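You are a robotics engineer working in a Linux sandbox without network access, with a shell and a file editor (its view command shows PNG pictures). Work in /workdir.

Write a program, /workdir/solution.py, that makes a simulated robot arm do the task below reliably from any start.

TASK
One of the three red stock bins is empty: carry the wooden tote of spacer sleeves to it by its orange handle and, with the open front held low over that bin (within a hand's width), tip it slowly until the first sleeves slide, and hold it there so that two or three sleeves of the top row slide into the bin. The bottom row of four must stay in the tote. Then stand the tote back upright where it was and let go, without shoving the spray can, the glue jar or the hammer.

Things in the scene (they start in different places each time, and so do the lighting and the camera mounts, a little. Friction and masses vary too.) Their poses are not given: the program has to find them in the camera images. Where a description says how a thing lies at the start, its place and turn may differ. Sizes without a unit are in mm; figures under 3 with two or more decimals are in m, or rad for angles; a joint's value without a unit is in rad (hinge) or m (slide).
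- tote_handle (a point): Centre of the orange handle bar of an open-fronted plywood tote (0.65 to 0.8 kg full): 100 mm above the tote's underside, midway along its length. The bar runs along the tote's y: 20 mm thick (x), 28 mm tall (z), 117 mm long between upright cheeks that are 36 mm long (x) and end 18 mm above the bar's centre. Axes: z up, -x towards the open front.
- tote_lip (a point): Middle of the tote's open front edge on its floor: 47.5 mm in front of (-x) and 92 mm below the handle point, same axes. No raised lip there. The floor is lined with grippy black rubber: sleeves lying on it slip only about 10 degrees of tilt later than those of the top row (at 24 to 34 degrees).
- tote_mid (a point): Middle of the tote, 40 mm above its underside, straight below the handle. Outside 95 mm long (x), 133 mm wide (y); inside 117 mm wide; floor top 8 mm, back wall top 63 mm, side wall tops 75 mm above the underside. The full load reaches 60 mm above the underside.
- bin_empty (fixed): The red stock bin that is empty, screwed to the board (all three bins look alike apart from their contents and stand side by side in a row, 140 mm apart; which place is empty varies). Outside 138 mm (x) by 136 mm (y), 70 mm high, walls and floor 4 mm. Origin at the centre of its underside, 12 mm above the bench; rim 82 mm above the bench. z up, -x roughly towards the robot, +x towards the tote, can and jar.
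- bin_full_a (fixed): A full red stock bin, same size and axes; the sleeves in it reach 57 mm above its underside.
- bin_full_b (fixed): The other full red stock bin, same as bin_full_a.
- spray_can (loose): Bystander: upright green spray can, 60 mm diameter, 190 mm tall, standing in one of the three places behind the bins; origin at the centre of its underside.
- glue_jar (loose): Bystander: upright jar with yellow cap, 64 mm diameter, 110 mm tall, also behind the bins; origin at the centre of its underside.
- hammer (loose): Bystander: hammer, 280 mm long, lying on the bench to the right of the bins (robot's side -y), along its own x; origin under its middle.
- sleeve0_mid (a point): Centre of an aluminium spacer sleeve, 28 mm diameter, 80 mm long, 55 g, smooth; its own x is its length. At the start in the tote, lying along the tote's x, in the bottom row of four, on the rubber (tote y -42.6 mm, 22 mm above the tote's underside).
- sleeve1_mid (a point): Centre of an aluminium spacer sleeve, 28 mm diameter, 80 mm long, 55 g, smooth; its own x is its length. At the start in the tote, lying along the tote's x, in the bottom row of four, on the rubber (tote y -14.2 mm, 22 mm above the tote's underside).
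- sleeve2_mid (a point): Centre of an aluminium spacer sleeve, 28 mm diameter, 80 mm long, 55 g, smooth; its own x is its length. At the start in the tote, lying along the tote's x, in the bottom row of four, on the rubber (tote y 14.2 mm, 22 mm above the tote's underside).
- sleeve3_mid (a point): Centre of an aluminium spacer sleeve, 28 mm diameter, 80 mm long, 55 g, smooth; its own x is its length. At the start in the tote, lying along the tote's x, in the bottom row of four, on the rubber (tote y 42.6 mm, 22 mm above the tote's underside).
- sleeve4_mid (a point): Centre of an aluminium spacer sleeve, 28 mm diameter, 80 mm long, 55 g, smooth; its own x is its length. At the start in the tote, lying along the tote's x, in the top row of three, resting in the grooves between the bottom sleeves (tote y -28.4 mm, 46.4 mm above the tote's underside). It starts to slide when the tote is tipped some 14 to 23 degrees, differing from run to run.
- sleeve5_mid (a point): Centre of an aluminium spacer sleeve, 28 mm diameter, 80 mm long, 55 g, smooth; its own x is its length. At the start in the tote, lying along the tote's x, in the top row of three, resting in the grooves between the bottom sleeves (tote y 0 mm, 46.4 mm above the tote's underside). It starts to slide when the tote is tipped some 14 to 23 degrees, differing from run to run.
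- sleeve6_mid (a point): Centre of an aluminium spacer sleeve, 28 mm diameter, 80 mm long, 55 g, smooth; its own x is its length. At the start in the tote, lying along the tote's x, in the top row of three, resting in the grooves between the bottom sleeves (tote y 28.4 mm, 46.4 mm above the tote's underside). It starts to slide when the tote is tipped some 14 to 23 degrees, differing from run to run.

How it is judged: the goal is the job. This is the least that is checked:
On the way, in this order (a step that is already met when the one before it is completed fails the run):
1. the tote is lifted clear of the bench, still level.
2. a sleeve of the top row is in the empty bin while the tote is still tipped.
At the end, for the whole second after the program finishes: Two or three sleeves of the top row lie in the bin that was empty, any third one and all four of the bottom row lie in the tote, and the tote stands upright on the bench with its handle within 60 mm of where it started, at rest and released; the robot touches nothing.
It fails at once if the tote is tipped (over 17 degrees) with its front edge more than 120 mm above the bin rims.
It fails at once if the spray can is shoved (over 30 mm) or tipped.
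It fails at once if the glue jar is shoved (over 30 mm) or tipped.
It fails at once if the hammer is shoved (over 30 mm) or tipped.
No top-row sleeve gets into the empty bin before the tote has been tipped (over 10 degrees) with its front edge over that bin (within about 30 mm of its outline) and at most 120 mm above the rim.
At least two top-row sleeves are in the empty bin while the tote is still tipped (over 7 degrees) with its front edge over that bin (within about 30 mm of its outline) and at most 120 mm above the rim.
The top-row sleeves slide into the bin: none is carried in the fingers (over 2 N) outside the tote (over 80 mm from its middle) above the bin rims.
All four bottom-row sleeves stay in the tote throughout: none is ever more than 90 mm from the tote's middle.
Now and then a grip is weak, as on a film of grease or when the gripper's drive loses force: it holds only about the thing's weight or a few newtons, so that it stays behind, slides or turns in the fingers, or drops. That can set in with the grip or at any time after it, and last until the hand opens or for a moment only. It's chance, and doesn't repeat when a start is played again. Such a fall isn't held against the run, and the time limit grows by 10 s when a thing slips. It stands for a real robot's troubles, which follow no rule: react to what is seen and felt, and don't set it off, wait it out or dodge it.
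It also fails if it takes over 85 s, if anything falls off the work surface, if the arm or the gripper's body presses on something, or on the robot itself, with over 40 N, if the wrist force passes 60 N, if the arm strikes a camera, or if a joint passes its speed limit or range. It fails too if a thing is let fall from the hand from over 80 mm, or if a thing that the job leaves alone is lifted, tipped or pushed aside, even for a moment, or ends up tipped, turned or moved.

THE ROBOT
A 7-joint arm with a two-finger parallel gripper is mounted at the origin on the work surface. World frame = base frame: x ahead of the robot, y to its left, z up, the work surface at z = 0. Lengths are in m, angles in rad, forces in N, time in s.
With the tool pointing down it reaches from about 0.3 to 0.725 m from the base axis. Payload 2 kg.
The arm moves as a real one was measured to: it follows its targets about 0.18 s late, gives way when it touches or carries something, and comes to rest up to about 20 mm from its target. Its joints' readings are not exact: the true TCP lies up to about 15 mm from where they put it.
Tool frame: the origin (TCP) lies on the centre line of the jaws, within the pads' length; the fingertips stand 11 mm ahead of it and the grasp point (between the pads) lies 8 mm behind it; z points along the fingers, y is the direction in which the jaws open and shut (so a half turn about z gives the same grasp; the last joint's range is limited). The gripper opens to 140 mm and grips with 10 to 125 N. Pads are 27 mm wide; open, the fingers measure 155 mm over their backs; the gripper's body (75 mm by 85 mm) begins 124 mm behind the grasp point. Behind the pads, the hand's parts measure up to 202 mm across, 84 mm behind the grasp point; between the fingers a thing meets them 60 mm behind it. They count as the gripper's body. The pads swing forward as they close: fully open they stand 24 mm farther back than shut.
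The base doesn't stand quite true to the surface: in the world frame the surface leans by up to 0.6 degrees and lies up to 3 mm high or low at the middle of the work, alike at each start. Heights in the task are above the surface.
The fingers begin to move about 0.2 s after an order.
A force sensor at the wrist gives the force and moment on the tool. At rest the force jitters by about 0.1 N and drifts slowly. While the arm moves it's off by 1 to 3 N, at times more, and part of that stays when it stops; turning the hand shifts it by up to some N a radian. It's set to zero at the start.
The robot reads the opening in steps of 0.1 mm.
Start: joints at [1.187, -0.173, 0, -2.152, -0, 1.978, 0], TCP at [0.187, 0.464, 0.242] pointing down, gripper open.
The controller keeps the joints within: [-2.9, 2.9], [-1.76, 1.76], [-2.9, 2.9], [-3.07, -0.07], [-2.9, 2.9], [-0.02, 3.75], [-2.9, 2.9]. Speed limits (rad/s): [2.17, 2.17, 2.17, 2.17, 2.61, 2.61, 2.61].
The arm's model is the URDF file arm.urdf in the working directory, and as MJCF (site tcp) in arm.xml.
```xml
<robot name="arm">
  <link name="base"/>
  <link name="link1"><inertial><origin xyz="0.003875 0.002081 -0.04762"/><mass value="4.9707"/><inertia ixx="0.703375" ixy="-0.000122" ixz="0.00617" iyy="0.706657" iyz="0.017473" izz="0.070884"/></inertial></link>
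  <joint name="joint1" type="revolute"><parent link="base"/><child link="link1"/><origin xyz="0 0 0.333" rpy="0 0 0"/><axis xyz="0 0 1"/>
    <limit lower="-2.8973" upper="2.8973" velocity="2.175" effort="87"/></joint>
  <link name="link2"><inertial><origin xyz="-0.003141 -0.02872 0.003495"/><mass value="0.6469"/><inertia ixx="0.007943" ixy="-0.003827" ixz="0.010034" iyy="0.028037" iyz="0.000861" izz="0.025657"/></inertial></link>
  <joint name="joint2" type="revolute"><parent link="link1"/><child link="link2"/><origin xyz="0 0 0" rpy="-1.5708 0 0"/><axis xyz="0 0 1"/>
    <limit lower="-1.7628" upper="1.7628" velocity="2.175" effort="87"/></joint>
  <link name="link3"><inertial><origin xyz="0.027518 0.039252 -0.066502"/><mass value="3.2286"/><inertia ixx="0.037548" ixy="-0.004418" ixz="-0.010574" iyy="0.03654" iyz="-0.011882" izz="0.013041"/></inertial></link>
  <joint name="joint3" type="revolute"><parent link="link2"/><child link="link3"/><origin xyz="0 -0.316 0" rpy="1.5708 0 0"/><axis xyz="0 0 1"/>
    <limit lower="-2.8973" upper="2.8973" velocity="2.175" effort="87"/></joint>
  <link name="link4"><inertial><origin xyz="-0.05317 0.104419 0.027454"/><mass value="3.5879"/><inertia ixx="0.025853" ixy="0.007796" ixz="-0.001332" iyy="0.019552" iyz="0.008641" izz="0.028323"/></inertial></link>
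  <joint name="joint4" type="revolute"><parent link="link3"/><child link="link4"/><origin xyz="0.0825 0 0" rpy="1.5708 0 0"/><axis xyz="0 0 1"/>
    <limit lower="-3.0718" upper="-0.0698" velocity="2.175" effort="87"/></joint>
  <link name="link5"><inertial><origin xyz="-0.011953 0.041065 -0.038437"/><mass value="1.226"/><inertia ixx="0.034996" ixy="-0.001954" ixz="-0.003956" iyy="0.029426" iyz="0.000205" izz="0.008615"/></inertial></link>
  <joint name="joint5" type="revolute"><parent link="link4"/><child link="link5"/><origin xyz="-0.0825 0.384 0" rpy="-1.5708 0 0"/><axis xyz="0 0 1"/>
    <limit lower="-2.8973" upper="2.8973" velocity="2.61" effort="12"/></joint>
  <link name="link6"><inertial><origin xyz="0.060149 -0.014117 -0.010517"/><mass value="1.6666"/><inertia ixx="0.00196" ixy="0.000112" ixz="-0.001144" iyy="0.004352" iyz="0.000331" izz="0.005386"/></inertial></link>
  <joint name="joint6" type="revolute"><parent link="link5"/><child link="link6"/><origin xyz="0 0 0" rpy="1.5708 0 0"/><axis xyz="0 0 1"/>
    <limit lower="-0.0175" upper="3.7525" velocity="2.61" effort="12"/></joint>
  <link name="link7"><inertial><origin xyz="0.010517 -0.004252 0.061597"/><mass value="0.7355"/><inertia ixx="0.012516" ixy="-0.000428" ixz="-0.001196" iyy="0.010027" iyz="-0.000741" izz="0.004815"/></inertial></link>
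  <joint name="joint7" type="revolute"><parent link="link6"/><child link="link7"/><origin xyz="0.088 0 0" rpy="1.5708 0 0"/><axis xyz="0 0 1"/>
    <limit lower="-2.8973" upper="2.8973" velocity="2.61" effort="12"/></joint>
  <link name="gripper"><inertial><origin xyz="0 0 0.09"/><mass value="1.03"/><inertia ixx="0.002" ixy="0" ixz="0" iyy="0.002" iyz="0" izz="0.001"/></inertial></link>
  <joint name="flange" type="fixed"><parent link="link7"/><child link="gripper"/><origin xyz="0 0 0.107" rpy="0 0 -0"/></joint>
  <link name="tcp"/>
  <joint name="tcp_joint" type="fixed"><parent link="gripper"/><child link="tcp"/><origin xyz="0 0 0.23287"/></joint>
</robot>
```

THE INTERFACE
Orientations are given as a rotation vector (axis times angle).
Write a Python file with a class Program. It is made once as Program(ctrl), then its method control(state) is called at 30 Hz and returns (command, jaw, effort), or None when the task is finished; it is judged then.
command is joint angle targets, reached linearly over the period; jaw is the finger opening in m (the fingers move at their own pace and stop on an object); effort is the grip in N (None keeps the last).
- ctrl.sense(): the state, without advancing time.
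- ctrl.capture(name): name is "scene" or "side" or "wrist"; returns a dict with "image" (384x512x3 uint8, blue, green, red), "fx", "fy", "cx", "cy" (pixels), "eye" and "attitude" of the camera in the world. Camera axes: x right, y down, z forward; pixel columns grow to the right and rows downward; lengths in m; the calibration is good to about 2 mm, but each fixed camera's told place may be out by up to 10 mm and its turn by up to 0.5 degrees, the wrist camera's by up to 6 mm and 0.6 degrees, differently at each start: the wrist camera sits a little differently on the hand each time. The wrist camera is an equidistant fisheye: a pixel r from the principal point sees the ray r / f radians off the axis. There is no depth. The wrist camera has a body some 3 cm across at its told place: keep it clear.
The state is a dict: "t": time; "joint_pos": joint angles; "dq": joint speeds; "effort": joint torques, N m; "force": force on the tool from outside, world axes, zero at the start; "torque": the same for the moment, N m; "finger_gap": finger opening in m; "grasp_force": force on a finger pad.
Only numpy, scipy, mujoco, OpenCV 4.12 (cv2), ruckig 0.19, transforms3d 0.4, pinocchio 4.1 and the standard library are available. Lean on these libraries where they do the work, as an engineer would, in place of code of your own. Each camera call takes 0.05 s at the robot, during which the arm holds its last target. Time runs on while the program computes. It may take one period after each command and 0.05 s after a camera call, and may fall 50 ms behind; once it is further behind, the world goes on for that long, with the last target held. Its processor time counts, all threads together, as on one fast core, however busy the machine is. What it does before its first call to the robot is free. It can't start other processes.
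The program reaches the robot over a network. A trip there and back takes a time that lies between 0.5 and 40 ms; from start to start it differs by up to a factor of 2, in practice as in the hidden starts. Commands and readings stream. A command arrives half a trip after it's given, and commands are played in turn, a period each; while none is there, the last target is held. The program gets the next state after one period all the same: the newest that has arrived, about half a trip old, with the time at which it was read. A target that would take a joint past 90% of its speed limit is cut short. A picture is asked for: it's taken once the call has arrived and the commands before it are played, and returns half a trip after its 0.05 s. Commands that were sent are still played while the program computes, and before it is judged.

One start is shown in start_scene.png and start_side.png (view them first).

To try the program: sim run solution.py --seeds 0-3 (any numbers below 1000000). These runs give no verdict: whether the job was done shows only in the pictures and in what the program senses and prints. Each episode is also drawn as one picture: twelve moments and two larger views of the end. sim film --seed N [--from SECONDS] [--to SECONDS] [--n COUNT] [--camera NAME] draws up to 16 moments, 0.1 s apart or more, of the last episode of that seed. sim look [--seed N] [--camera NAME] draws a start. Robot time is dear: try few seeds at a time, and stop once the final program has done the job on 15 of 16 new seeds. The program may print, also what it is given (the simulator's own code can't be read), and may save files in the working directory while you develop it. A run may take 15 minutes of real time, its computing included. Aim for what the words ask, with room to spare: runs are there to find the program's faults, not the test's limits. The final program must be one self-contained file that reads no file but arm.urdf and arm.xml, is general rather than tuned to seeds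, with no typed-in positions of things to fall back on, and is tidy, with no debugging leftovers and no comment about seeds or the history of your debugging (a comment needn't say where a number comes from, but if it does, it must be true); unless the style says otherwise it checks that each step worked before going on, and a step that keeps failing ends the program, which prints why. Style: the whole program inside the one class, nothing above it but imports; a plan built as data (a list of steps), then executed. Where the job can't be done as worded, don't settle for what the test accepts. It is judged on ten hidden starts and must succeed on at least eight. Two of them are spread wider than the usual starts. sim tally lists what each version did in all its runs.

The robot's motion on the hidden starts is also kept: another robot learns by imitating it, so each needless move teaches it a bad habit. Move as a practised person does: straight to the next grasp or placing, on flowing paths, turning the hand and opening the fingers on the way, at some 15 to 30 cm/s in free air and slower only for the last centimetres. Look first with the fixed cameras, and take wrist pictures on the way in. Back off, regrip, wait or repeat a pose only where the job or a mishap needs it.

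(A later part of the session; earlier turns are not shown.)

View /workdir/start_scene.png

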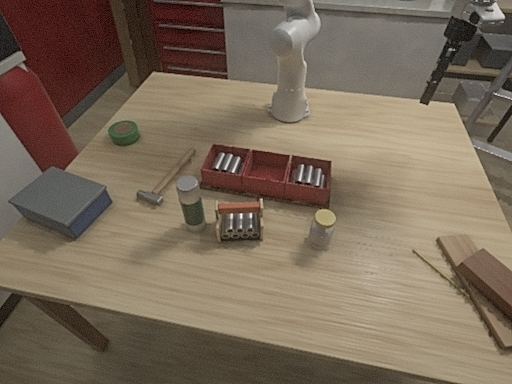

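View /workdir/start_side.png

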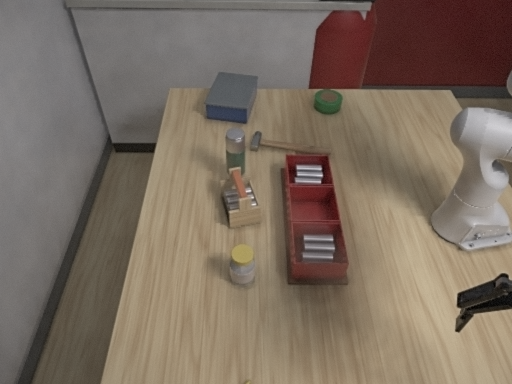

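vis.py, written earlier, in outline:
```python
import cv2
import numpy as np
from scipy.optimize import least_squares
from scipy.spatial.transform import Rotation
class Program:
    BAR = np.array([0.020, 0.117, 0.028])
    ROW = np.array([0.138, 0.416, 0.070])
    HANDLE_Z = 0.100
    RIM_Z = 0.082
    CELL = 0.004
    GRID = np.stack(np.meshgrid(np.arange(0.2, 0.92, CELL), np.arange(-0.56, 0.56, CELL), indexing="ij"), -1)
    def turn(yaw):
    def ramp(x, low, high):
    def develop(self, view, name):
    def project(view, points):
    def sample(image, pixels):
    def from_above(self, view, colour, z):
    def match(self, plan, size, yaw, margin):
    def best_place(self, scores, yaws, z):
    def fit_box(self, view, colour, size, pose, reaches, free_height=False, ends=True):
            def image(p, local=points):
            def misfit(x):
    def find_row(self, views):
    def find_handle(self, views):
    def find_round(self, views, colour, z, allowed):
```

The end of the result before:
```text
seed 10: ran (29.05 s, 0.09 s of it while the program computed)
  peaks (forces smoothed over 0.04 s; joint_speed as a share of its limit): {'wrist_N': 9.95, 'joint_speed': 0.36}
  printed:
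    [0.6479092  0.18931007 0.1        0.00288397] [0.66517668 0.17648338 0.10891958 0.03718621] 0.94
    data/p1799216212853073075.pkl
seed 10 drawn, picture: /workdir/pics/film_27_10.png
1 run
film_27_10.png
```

```bash
cd /workdir; cat > pl.py <<'E'
import pickle,cv2,numpy as np,sys,glob
from scipy.spatial.transform import Rotation as Ro
f=sys.argv[1] if len(sys.argv)>1 else sorted(glob.glob('data/p*.pkl'))[-1]
L,P=pickle.load(open(f,'rb'))[:2]
def plot(series,W=1800,H=200):
    out=[]
    t=np.array([l['t'] for l in L])
    for name,Y in series:
        Y=np.array(Y).reshape(len(t),-1);im=np.full((H,W,3),255,np.uint8);lo,hi=Y.min(),Y.max()+1e-9
        for s in range(int(t[-1])+1): x=int(s/t[-1]*W);cv2.line(im,(x,0),(x,H),(225,225,225));cv2.putText(im,str(s),(x,H-2),0,.35,(0,0,0))
        y0=int(H-10-(0-lo)/(hi-lo)*(H-20));cv2.line(im,(0,y0),(W,y0),(150,150,150))
        for k in range(Y.shape[1]): cv2.polylines(im,[np.c_[t/t[-1]*W,H-10-(Y[:,k]-lo)/(hi-lo)*(H-20)].astype(np.int32)],False,[(0,0,255),(0,160,0),(255,0,0),(0,0,0),(200,0,200),(0,180,200),(200,200,0)][k],1,cv2.LINE_AA)
        cv2.putText(im,f'{name} [{lo:.3f},{hi:.3f}]',(5,14),0,.5,(0,0,0));out.append(im)
    return np.vstack(out)
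t=np.array([l['t'] for l in L]);tp=np.array([l['tp'][0] for l in L]);mp=np.array([l['mp'][0] for l in L])
k=[max(0,np.searchsorted(t,x-.22)) for x in t]
cv2.imwrite('plot.png',plot([('pos',mp),('err mm',1e3*(mp-tp[k])),('rot err deg',[np.degrees(Ro.from_matrix(l['mp'][1]@L[j]['tp'][1].T).as_rotvec()) for l,j in zip(L,k)]),('trim',[l['trim'] for l in L]),('tilt',[[np.degrees(l['ref'][4]),np.degrees(np.arccos(-l['mp'][1][2,2]))] for l in L]),('F',[l['force'] for l in L]),('T',[l['torque'] for l in L]),('gap,gf',[[l['finger_gap']*1e3,l['grasp_force']] for l in L])]))
E
python pl.py; python - <<'E'
import pickle,cv2,numpy as np,glob
L,P=pickle.load(open(sorted(glob.glob('data/p*.pkl'))[-1],'rb'))
print(len(P))
S=P[:6]+P[8:-2:2][:12]+P[-2:]
ims=[]
for p in S:
    im=p[3]['image'].copy();cv2.putText(im,f'{p[0]} {p[1]:.1f} {np.degrees(p[2][4]):.1f}',(5,20),0,.6,(255,255,255));ims.append(im)
cv2.imwrite('z.png',np.vstack([np.hstack(ims[r*4:r*4+4]) for r in range(len(ims)//4)]))
E
```

View /workdir/z.png

View /workdir/plot.png

View /workdir/pics/film_27_10.png

```text
49
```

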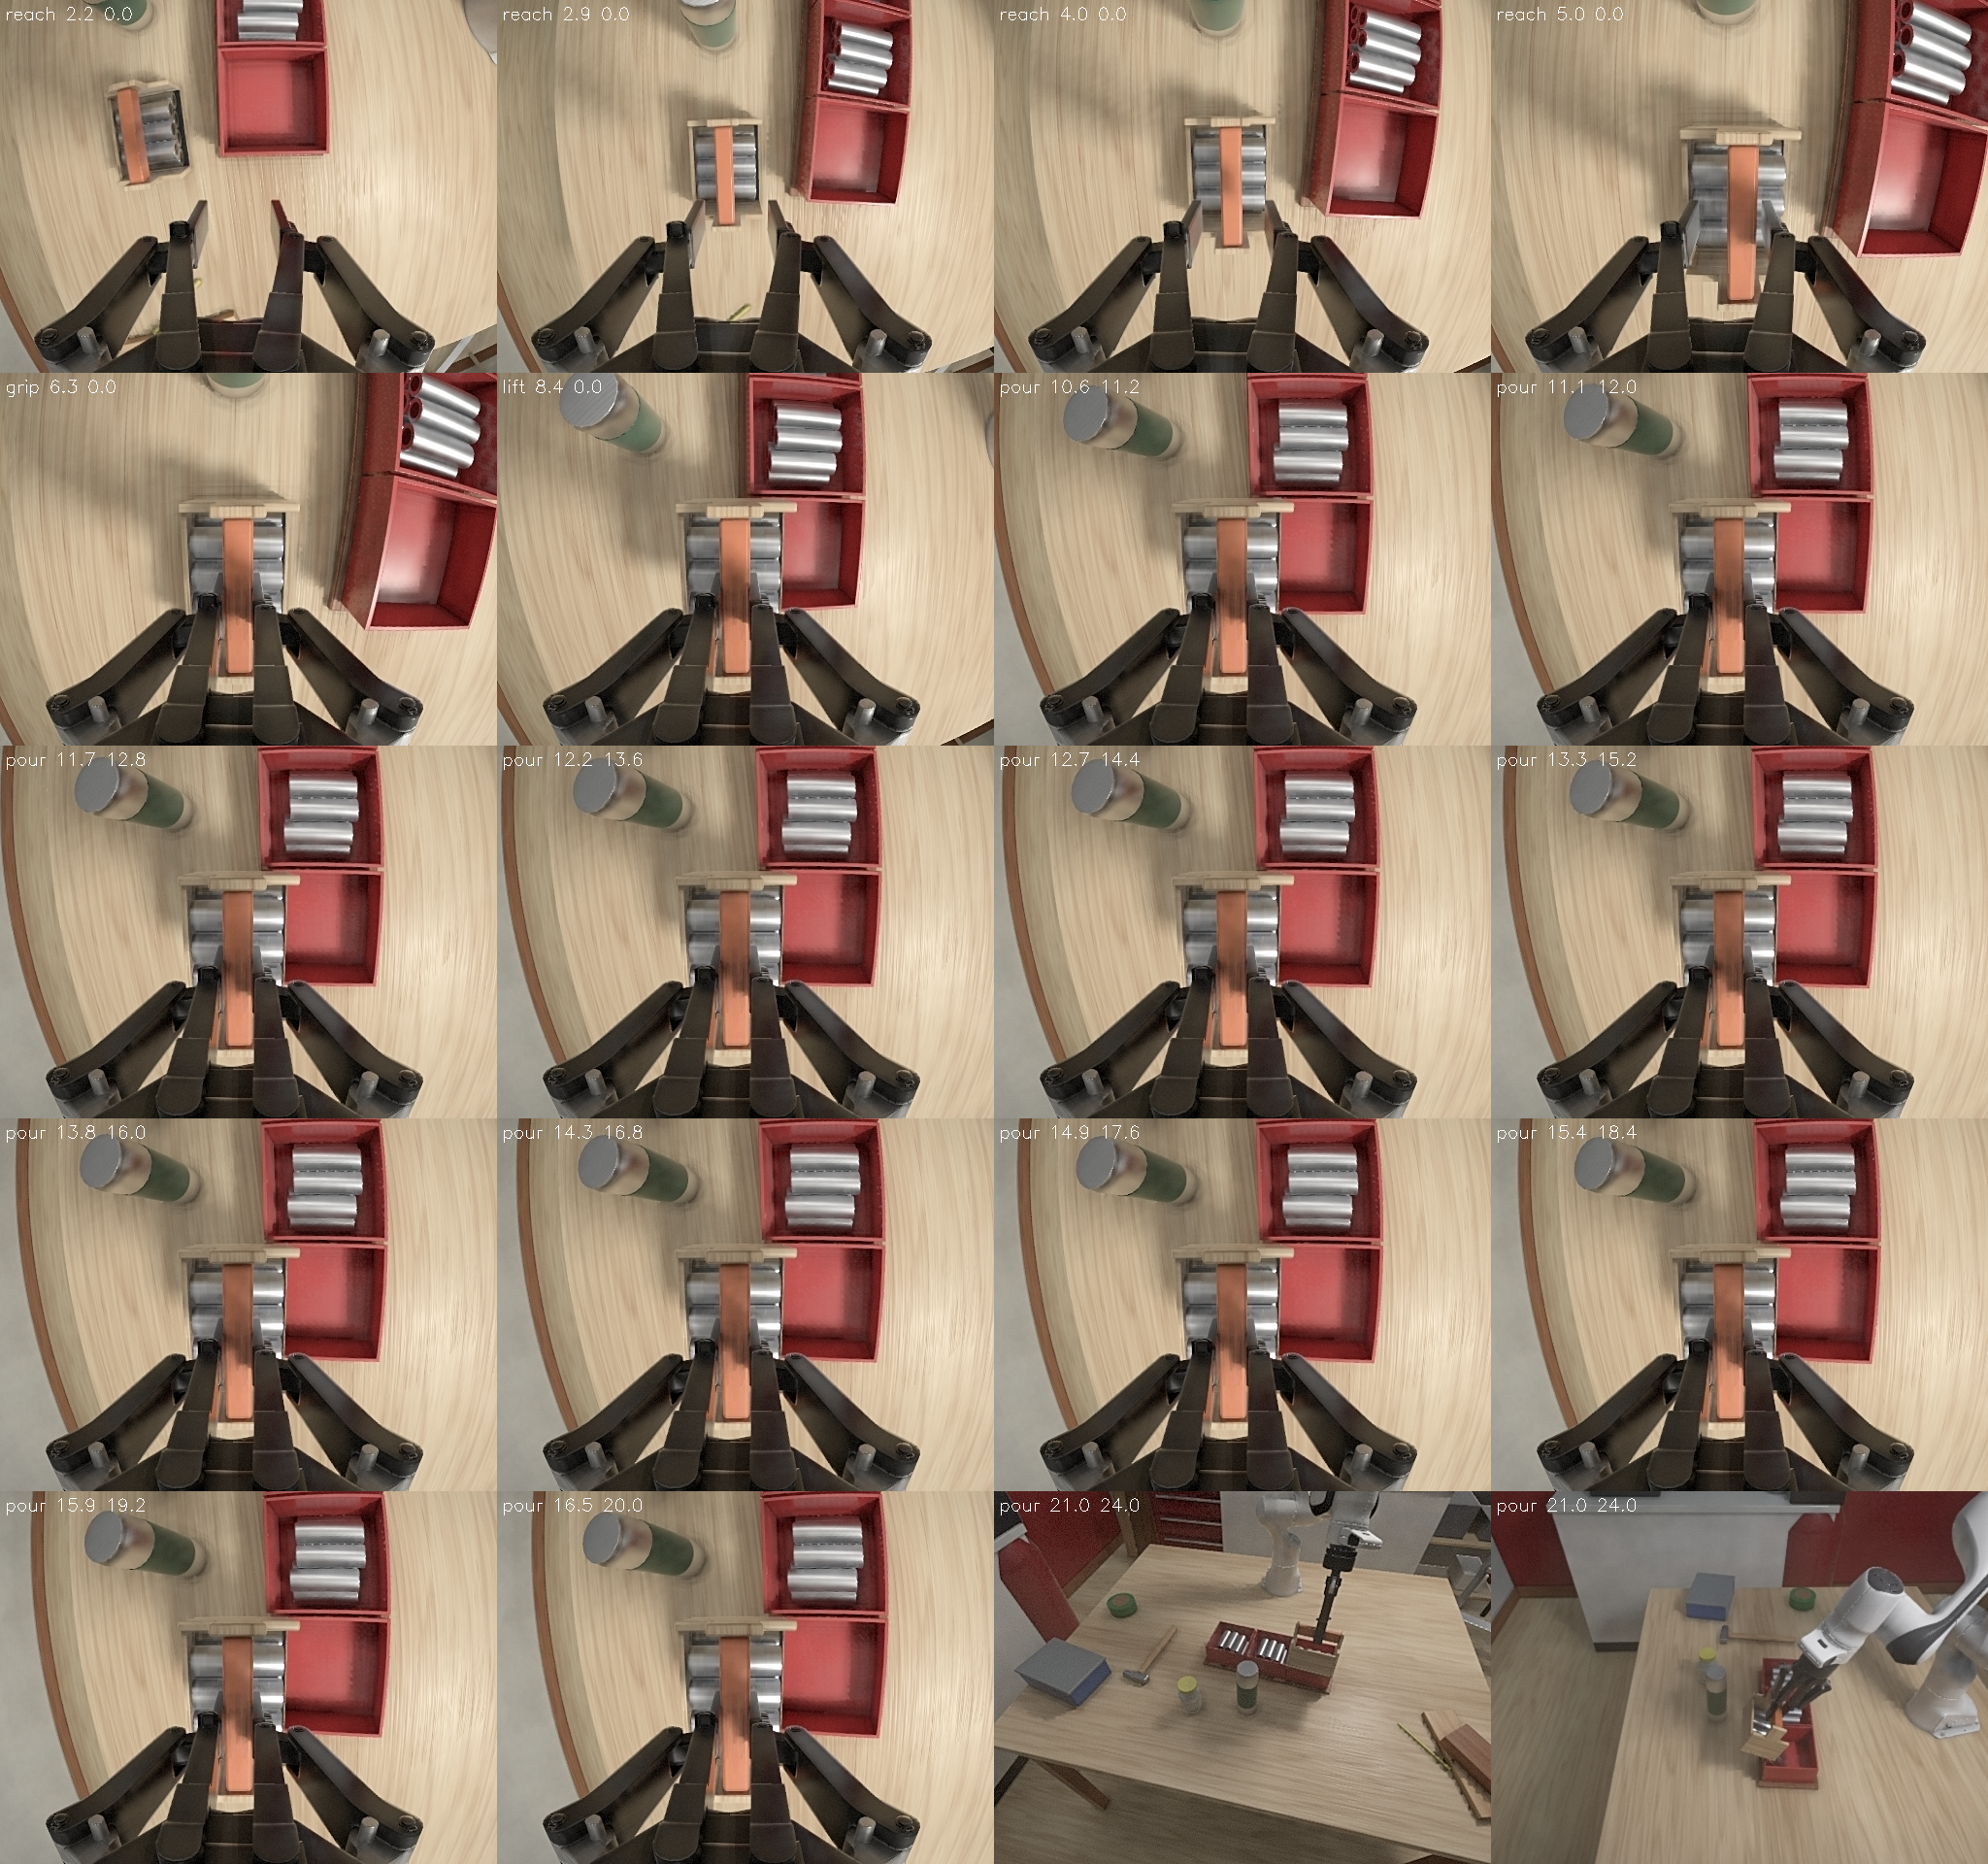

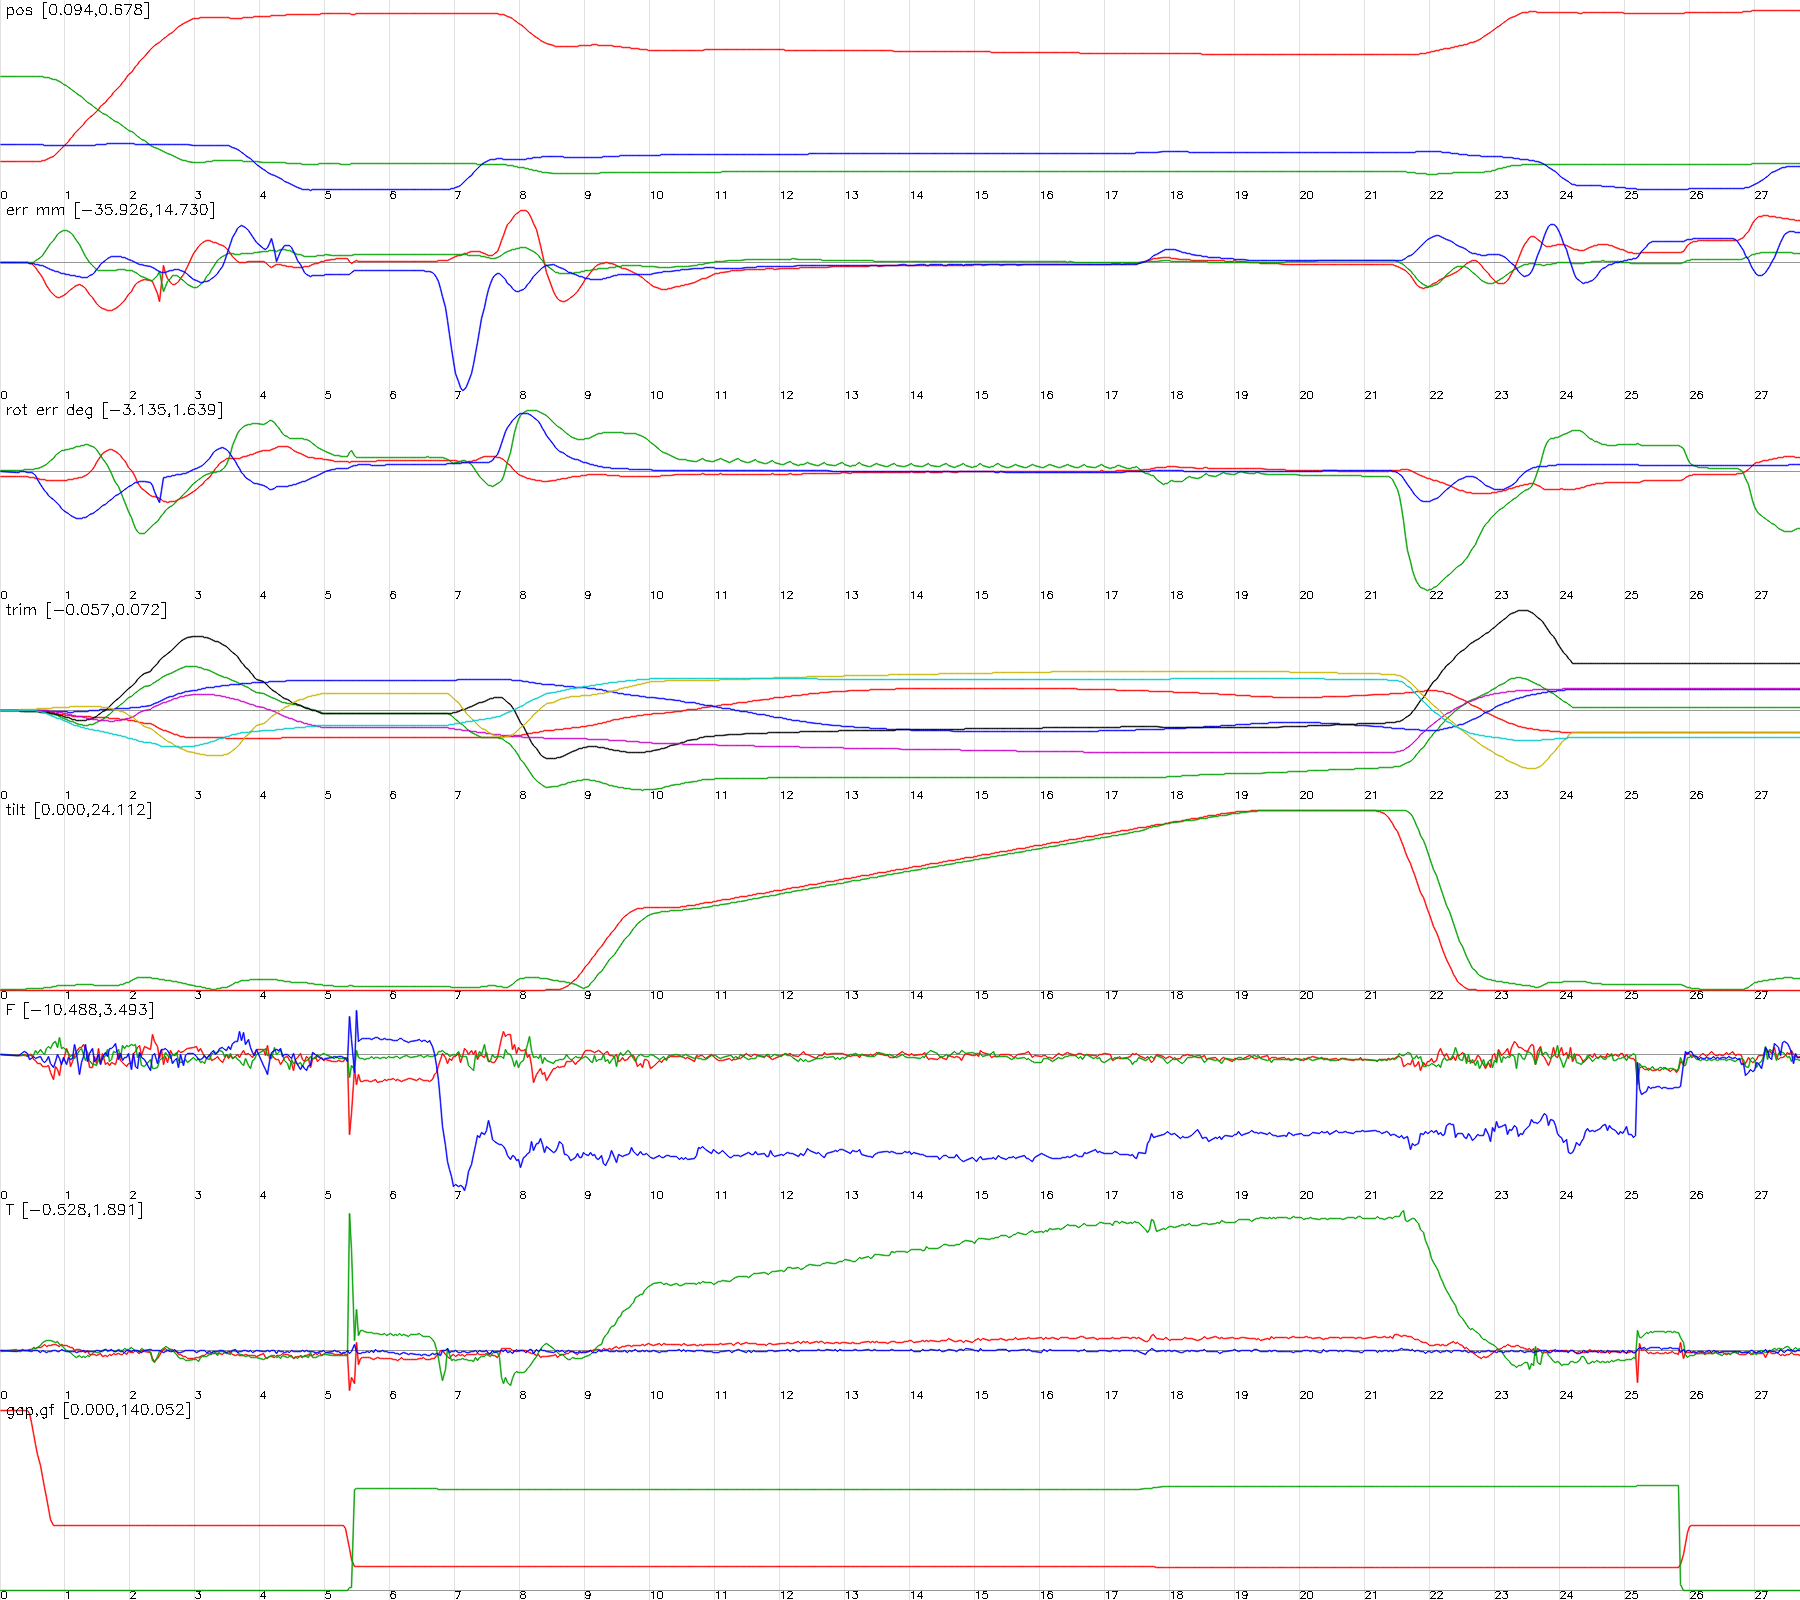

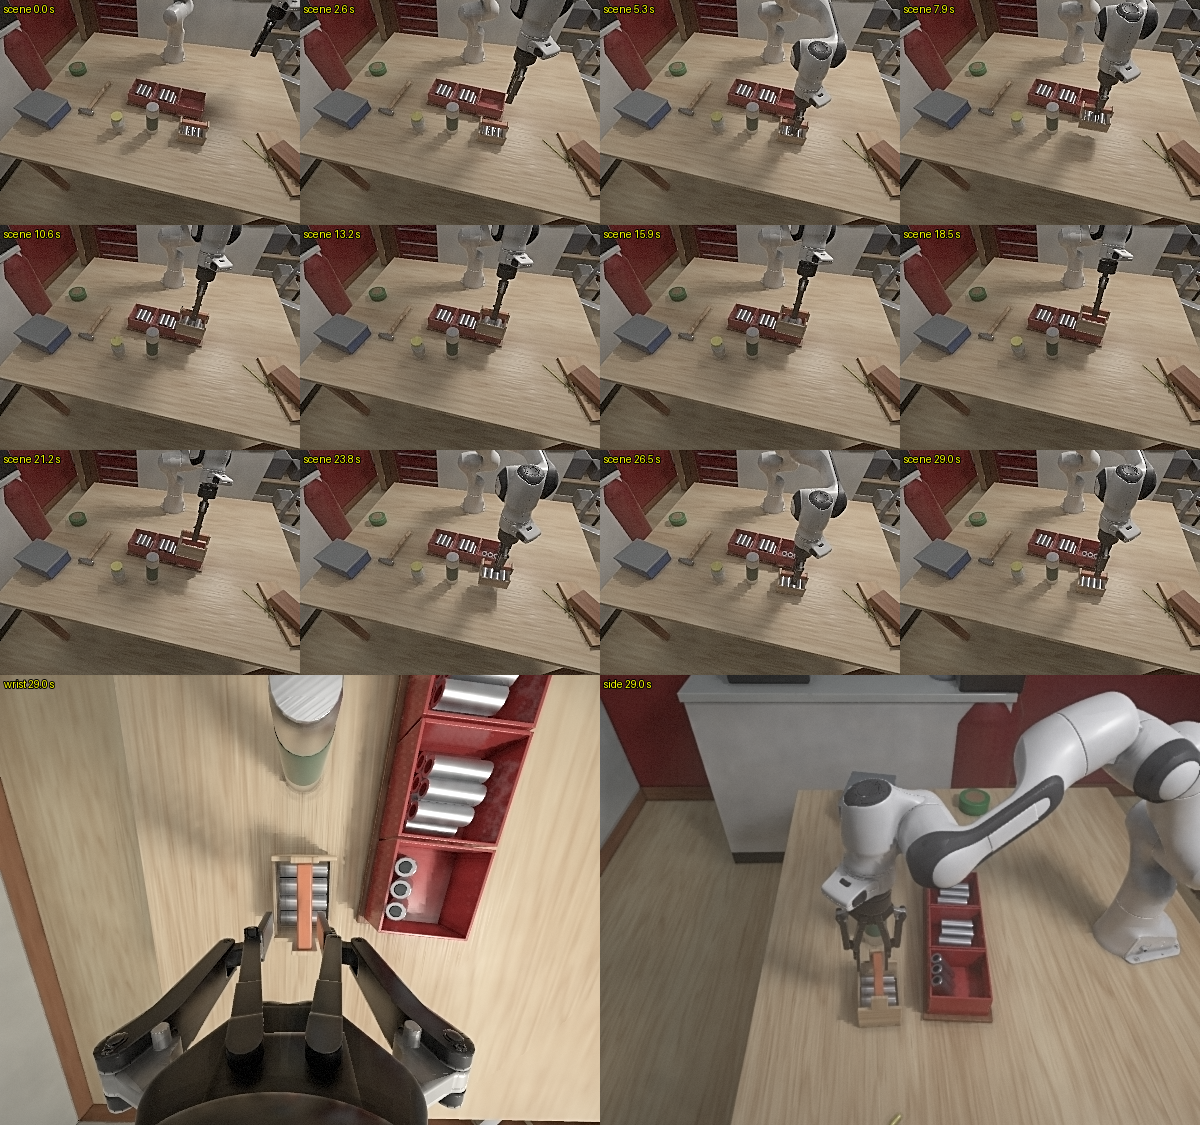

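```bash
cd /workdir; sim film --seed 10 --from 17.2 --to 18.7 --n 16 --camera side; python - <<'E'
import pickle,cv2,numpy as np,glob
L,P=pickle.load(open(sorted(glob.glob('data/p*.pkl'))[-1],'rb'))
S=[P[1],P[2],P[4]]+[p for p in P if 15.8<p[1]<19][:12]
ims=[]
for p in S:
    im=cv2.resize(p[3]['image'][100:330,170:400],None,fx=1.7,fy=1.7,interpolation=cv2.INTER_CUBIC);cv2.putText(im,f'{p[0]} {p[1]:.1f} {np.degrees(p[2][4]):.1f}',(5,20),0,.6,(255,255,255));ims.append(im)
cv2.imwrite('z.png',np.vstack([np.hstack(ims[r*5:r*5+5]) for r in range(len(ims)//5)]))
print([ (round(l['t'],2),l['finger_gap'],round(l['grasp_force'],1)) for l in L[140:165]+L[200:700:40]])
E
```

View /workdir/z.png

```text
picture: /workdir/pics/part_0_10.png
[(5.15, 0.050028, 0.0), (5.18, 0.050028, 0.0), (5.22, 0.050028, 0.0), (5.25, 0.050028, 0.0), (5.28, 0.050028, 0.0), (5.32, 0.04765200000000001, 0.0), (5.35, 0.040128000000000004, 0.0), (5.38, 0.031944, 2.1), (5.42, 0.023628000000000003, 1.6), (5.45, 0.017952000000000003, 78.6), (5.48, 0.017952000000000003, 79.2), (5.52, 0.017952000000000003, 78.6), (5.55, 0.017952000000000003, 78.8), (5.58, 0.017952000000000003, 78.8), (5.62, 0.017952000000000003, 78.8), (5.65, 0.017952000000000003, 78.8), (5.68, 0.017952000000000003, 78.8), (5.72, 0.017952000000000003, 78.8), (5.75, 0.017952000000000003, 78.8), (5.78, 0.017952000000000003, 78.8), (5.82, 0.017952000000000003, 78.8), (5.85, 0.017952000000000003, 78.8), (5.88, 0.017952000000000003, 78.8), (5.92, 0.017952000000000003, 78.8), (5.95, 0.017952000000000003, 78.8), (7.22, 0.017952000000000003, 78.0), (8.62, 0.017952000000000003, 78.0), (9.95, 0.017952000000000003, 78.1), (11.76, 0.017952000000000003, 78.1), (13.49, 0.017952000000000003, 78.1), (15.29, 0.017952000000000003, 78.1), (17.09, 0.017952000000000003, 78.2), (18.83, 0.017820000000000003, 80.7), (20.63, 0.017820000000000003, 80.7), (22.17, 0.017820000000000003, 80.7), (23.5, 0.017820000000000003, 80.7), (24.83, 0.017820000000000003, 80.7), (26.17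, 0.050028, 0.0)]
```

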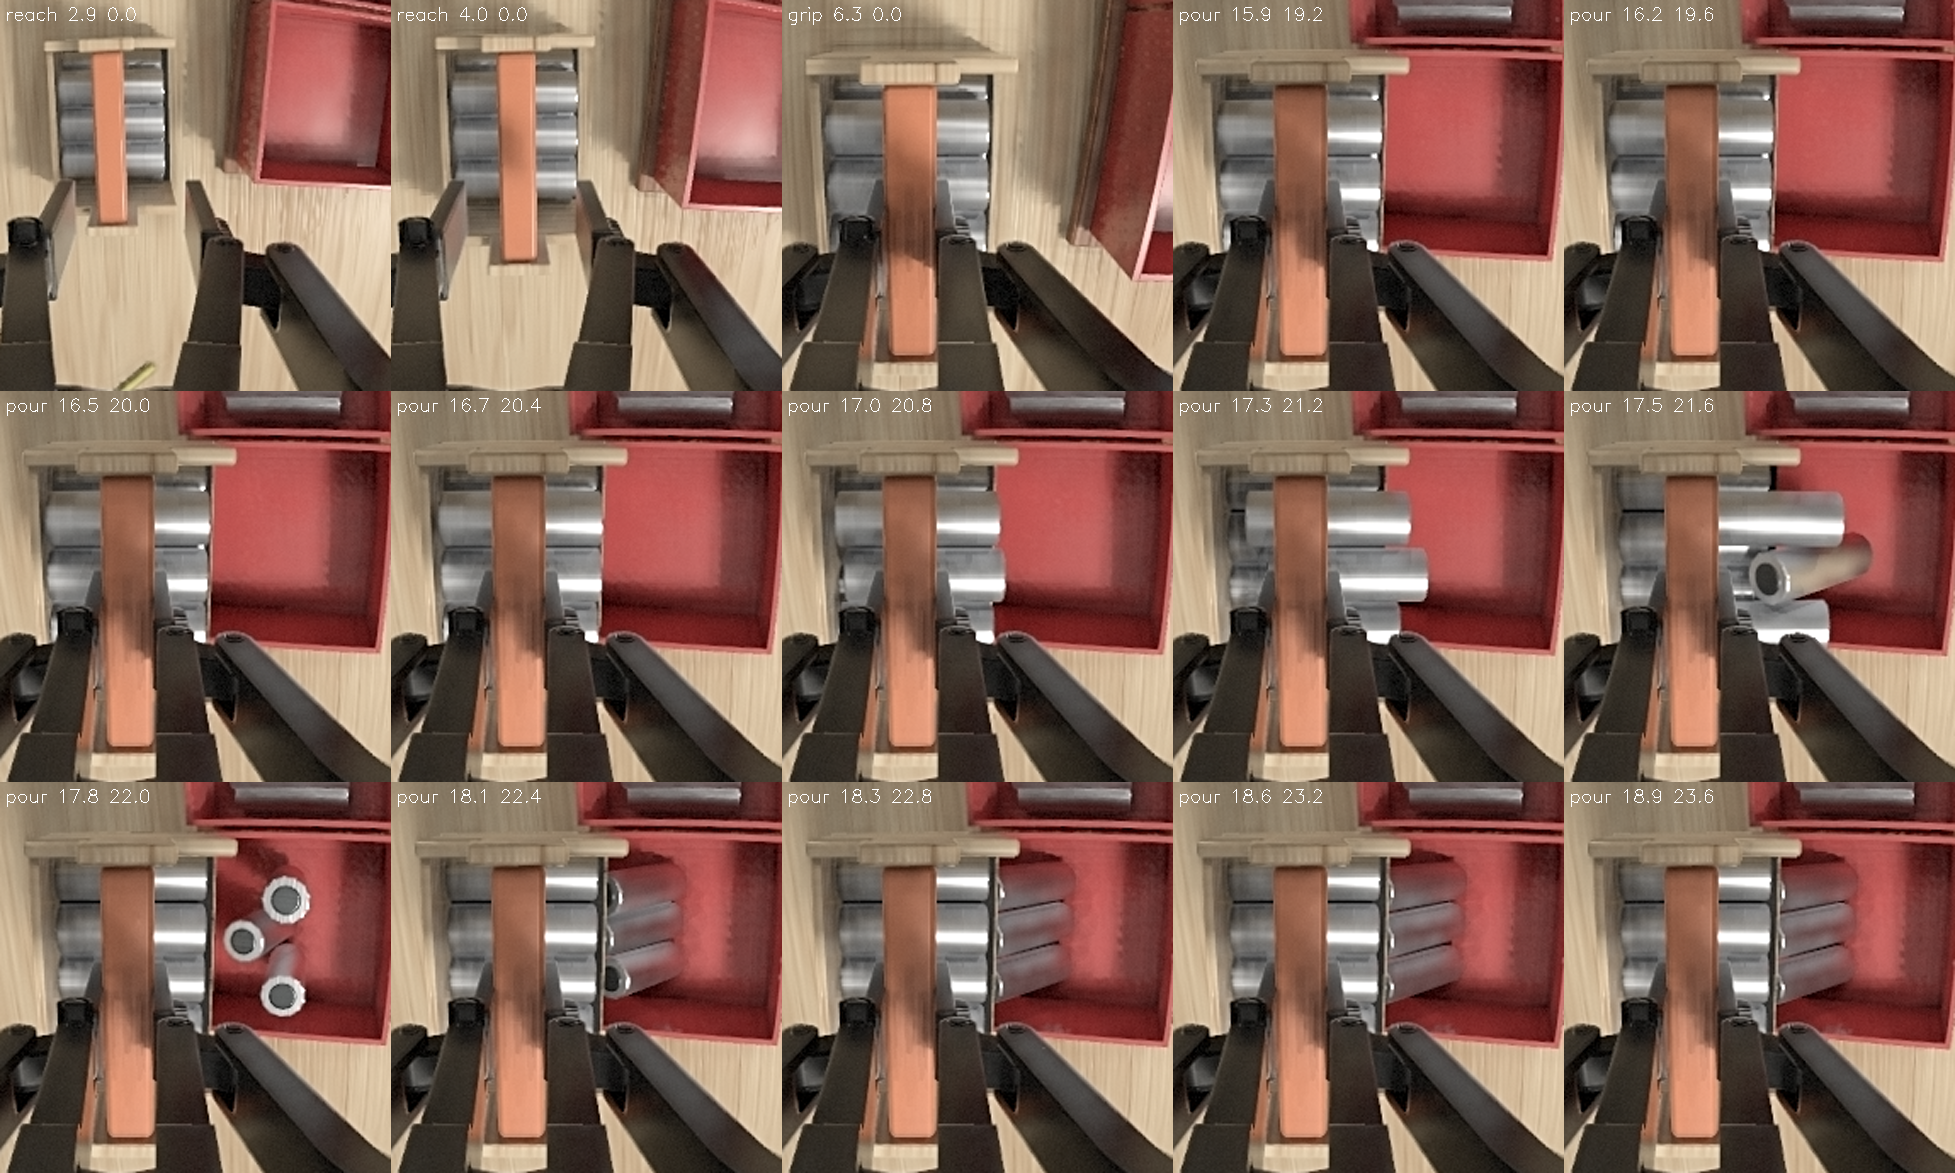

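View /workdir/pics/part_0_10.png

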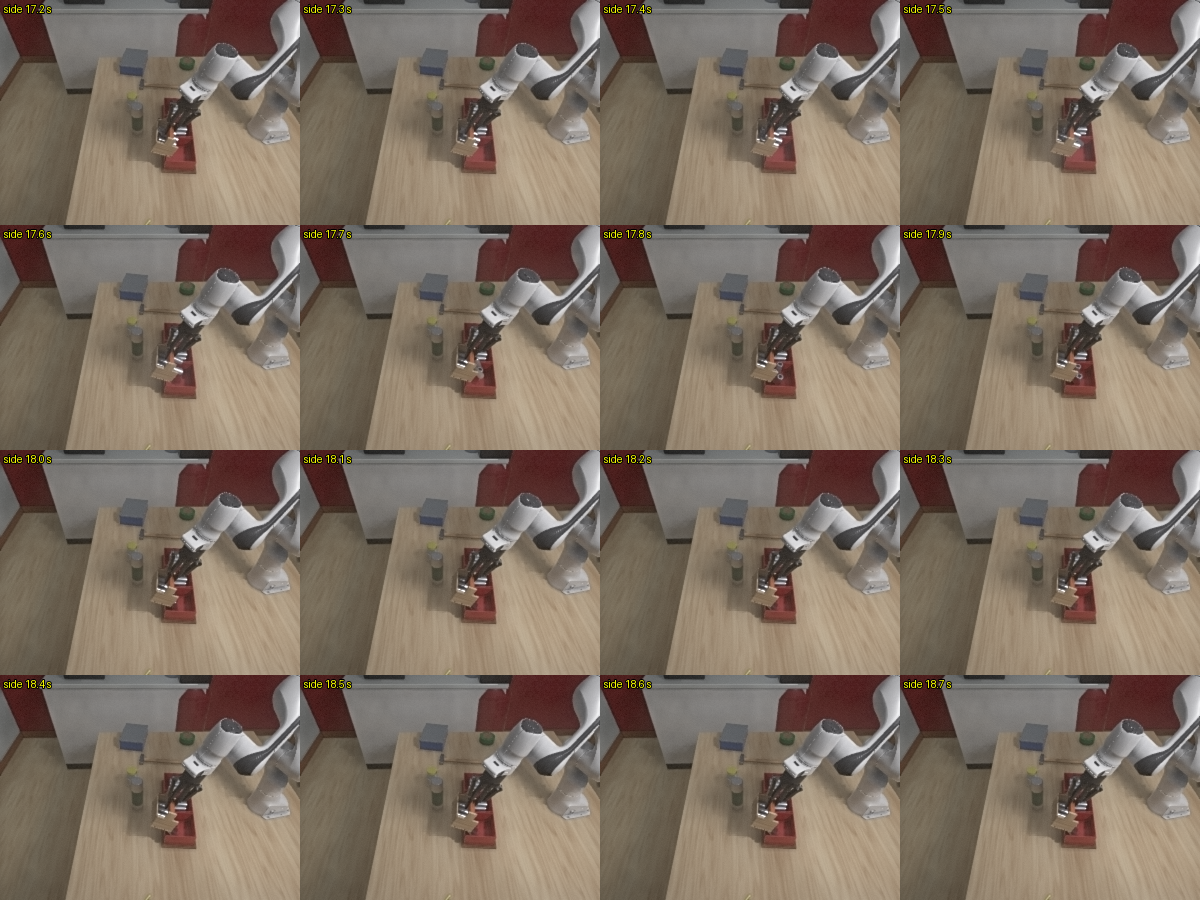

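```bash
cd /workdir; cat > loc.py <<'E'
import mujoco,numpy as np
from multiprocessing import Pool
def run(a):
    back,h,seed=a;r=np.random.default_rng(seed);th=r.uniform(14,23);mu=np.tan(np.radians(th))*.865;mb=r.uniform(.25,.7)
    S=''.join(f'<body pos="{back+.0465} {y} {.082+h+z}"><freejoint/><geom type="cylinder" size=".014 .04" euler="0 90 0" mass=".055" friction="{mu*r.uniform(.98,1.02)}"/></body>' for y,z in[(-.0426,.014),(-.0142,.014),(.0142,.014),(.0426,.014),(-.0284,.0384),(0,.0384),(.0284,.0384)])
    m=mujoco.MjModel.from_xml_string(f'''<mujoco><option timestep=".001" cone="elliptic" impratio="10" noslip_iterations="3"/><default><geom solref=".005 1" friction="{mb}"/></default><worldbody>
<geom type="plane" size="1 1 1"/><geom type="box" size=".069 .068 .008" pos="0 0 .008"/>
<geom type="box" size=".002 .068 .035" pos=".067 0 .047"/><geom type="box" size=".002 .068 .035" pos="-.067 0 .047"/><geom type="box" size=".069 .002 .035" pos="0 .066 .047"/><geom type="box" size=".069 .002 .035" pos="0 -.066 .047"/>
<body pos="{back} 0 {.082+h}"><joint axis="0 -1 0" name="j" armature="1"/><geom type="box" size=".0475 .066 .004" pos=".0475 0 -.004" friction=".8"/><geom type="box" size=".0475 .004 .035" pos=".0475 .0612 .03"/><geom type="box" size=".0475 .004 .035" pos=".0475 -.0612 .03"/></body>{S}</worldbody><actuator><position joint="j" kp="1000" kv="70"/></actuator></mujoco>''')
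    d=mujoco.MjData(m);t=0;stop=None
    while d.time<12 and(stop is None or d.time<stop+3):
        if stop is None or d.time<stop+.3: t+=np.radians(15 if t<np.radians(th-3) else 2)*.01
        d.ctrl[0]=t;mujoco.mj_step(m,d,10)
        if stop is None and d.xpos[6:,0].min()<back+.02: stop=d.time
    ax=np.abs(d.xmat[6:,8-2]);p=d.xpos[6:];ax=np.abs(d.geom_xmat[-3:,8])
    ins=(np.abs(p[:,:2]).max(1)<.066)&(p[:,2]<.075)
    return ins.sum(),(ins&(ax<.6)).sum(),p[:,0].mean()
with Pool(4) as P:
  for h in(.02,.03,.045,.06):
    for back in(.045,.03,.015,0,-.015,-.03):
        R=np.array(P.map(run,[(back,h,s) for s in range(12)]));print(h,back,'in %.2f lying %.2f x %.3f'%tuple(R.mean(0)))
E
time python loc.py
```

```text
0.02 0.045 in 2.75 lying 0.92 x 0.005
0.02 0.03 in 3.00 lying 0.00 x -0.016
0.02 0.015 in 2.67 lying 0.08 x -0.024
0.02 0 in 2.83 lying 0.42 x -0.032
0.02 -0.015 in 0.00 lying 0.00 x -0.036
0.02 -0.03 in 0.00 lying 0.00 x -0.057
0.03 0.045 in 3.00 lying 0.33 x 0.005
0.03 0.03 in 3.00 lying 0.00 x -0.011
0.03 0.015 in 2.67 lying 0.17 x -0.031
0.03 0 in 2.92 lying 0.33 x -0.031
0.03 -0.015 in 0.08 lying 0.08 x -0.039
0.03 -0.03 in 0.08 lying 0.00 x -0.113
0.045 0.045 in 3.00 lying 2.17 x -0.015
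0.045 0.03 in 2.50 lying 0.08 x -0.007
0.045 0.015 in 3.00 lying 0.08 x -0.031
0.045 0 in 3.00 lying 0.25 x -0.031
0.045 -0.015 in 0.17 lying 0.17 x -0.035
0.045 -0.03 in 0.00 lying 0.00 x -0.150
0.06 0.045 in 2.50 lying 2.00 x -0.007
0.06 0.03 in 2.75 lying 0.00 x -0.022
0.06 0.015 in 3.00 lying 0.08 x -0.032
0.06 0 in 2.92 lying 1.67 x -0.007
0.06 -0.015 in 0.83 lying 0.67 x -0.049
0.06 -0.03 in 0.00 lying 0.00 x -0.153

real	4m52.790s
user	18m6.218s
sys	0m0.360s
```

```bash
cd /workdir; cat > idn.py <<'E'
import pickle,numpy as np,glob,mujoco,sys
np.set_printoptions(precision=4,suppress=True,linewidth=200)
m=mujoco.MjModel.from_xml_path('arm.xml');d=mujoco.MjData(m)
for f in sorted(glob.glob('data/p*.pkl'))[-int(sys.argv[1]):]:
  L=pickle.load(open(f,'rb'))[0]
  t=np.array([l['t'] for l in L]);C=np.array([l['cmd'] if 'cmd' in l else l['q']+l['trim'] for l in L]);Q=np.array([l['joint_pos'] for l in L]);V=np.array([l['dq'] for l in L])
  T=[]
  for l in L:
    d.qpos[:]=l['joint_pos'];mujoco.mj_forward(m,d);J=np.zeros((3,7));mujoco.mj_jacSite(m,d,J,None,0);T.append(J.T@l['force'])
  T=np.array(T);A=np.gradient(V,t,axis=0)
  print(f)
  for j in range(7):
    e=np.interp(t-.06,t,C[:,j])-Q[:,j];k=np.abs(V[:,j])>.015
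    X=np.c_[V[:,j],np.sign(V[:,j]),-T[:,j],A[:,j],np.ones(len(t))][k];c=np.linalg.lstsq(X,e[k],rcond=None)[0];print(j,k.sum(),c,np.std(X@c-e[k]).round(4))
E
python idn.py 1
```

```text
data/p1799216212853073075.pkl
0 198 [ 0.1522  0.0128 -0.0039  0.0051 -0.0059] 0.0057
1 456 [ 0.2338  0.0125  0.0045  0.0224 -0.0089] 0.0118
2 181 [ 0.1543  0.0125 -0.0046  0.0188  0.0085] 0.0054
3 494 [ 0.2493  0.0109 -0.0012  0.0184  0.0074] 0.0095
4 319 [ 0.1686  0.0206  0.0219  0.0103 -0.0032] 0.004
5 483 [ 0.1756  0.0256  0.0079  0.01   -0.011 ] 0.0079
6 393 [0.1759 0.0194 0.     0.0103 0.0026] 0.0043
```

```bash
cd /workdir; cat > tw.py <<'E'
import pickle,cv2,numpy as np,glob,time,mujoco
from vis import Program
np.set_printoptions(precision=4,suppress=True,linewidth=200)
L,S=pickle.load(open(sorted(glob.glob('data/p*.pkl'))[0],'rb'));P=Program();ims=[]
m=mujoco.MjModel.from_xml_path('arm.xml');d=mujoco.MjData(m)
for p in S[:5]:
    t=time.process_time();w=P.develop(p[3],'wrist');t1=time.process_time()
    h,q=P.fit_box(w,'orange',P.BAR,[.665,.176,.105,0],(12,),ends=False)
    h,q=P.fit_box(w,'orange',P.BAR,h,(8,3),free_height=True,ends=False)
    d.qpos[:]=p[4]['joint_pos'];mujoco.mj_kinematics(m,d);R=d.site_xmat[0].reshape(3,3)
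    print(p[1],h,q,P.dbg,t1-t,time.process_time()-t1,d.site_xpos[0],R.T@(w['eye']-d.site_xpos[0]),p[4]['t'])
    im=cv2.resize(w['image'],None,fx=3,fy=3,interpolation=cv2.INTER_CUBIC)
    for x in P.dbg2[1]: cv2.circle(im,tuple((x*3+1).round().astype(int)),1,(255,0,0),-1)
    c=int(P.dbg2[1][:,0].mean()*3);o=cv2.resize((w['orange']*255).astype(np.uint8),None,fx=3,fy=3)
    ims+=[im[200:1000,c-100:c+100],cv2.cvtColor(o[200:1000,c-80:c+80],cv2.COLOR_GRAY2BGR)]
cv2.imwrite('z.png',np.hstack(ims))
E
python tw.py
```

View /workdir/z.png

```text
2.2167 [0.6669 0.1804 0.1134 0.0263] 0.86 (np.float32(0.111072786), np.float32(0.18189462)) 0.0208188789999999 0.030009522999999927 [0.5419 0.2445 0.2422] [-0.0689 -0.0139 -0.2129] 2.2833
2.8833 [0.6652 0.1765 0.1092 0.0365] 0.94 (np.float32(0.108515136), np.float32(0.1845473)) 0.021208141000000014 0.02659959199999995 [0.647  0.1836 0.2396] [-0.0729 -0.0055 -0.2133] 2.95
3.95 [0.664  0.1767 0.1093 0.0187] 0.9166666666666666 (np.float32(0.11004239), np.float32(0.18513462)) 0.01843999900000015 0.029115102000000004 [0.6578 0.1851 0.1667] [-0.0743 -0.0018 -0.2209] 4.0167
5.0167 [0.6623 0.1781 0.1096 0.0239] 0.8888888888888888 (np.float32(0.11388915), np.float32(0.18899493)) 0.018768828000000015 0.02699290199999993 [0.6659 0.1785 0.0944] [-0.0751 -0.0009 -0.2125] 5.0833
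6.3167 [0.6701 0.1787 0.1108 0.0482] 0.8611111111111112 (np.float32(0.113366224), np.float32(0.18827817)) 0.020798647999999975 0.025064251000000315 [0.6655 0.1787 0.0955] [-0.075  -0.0008 -0.2125] 6.3833
```

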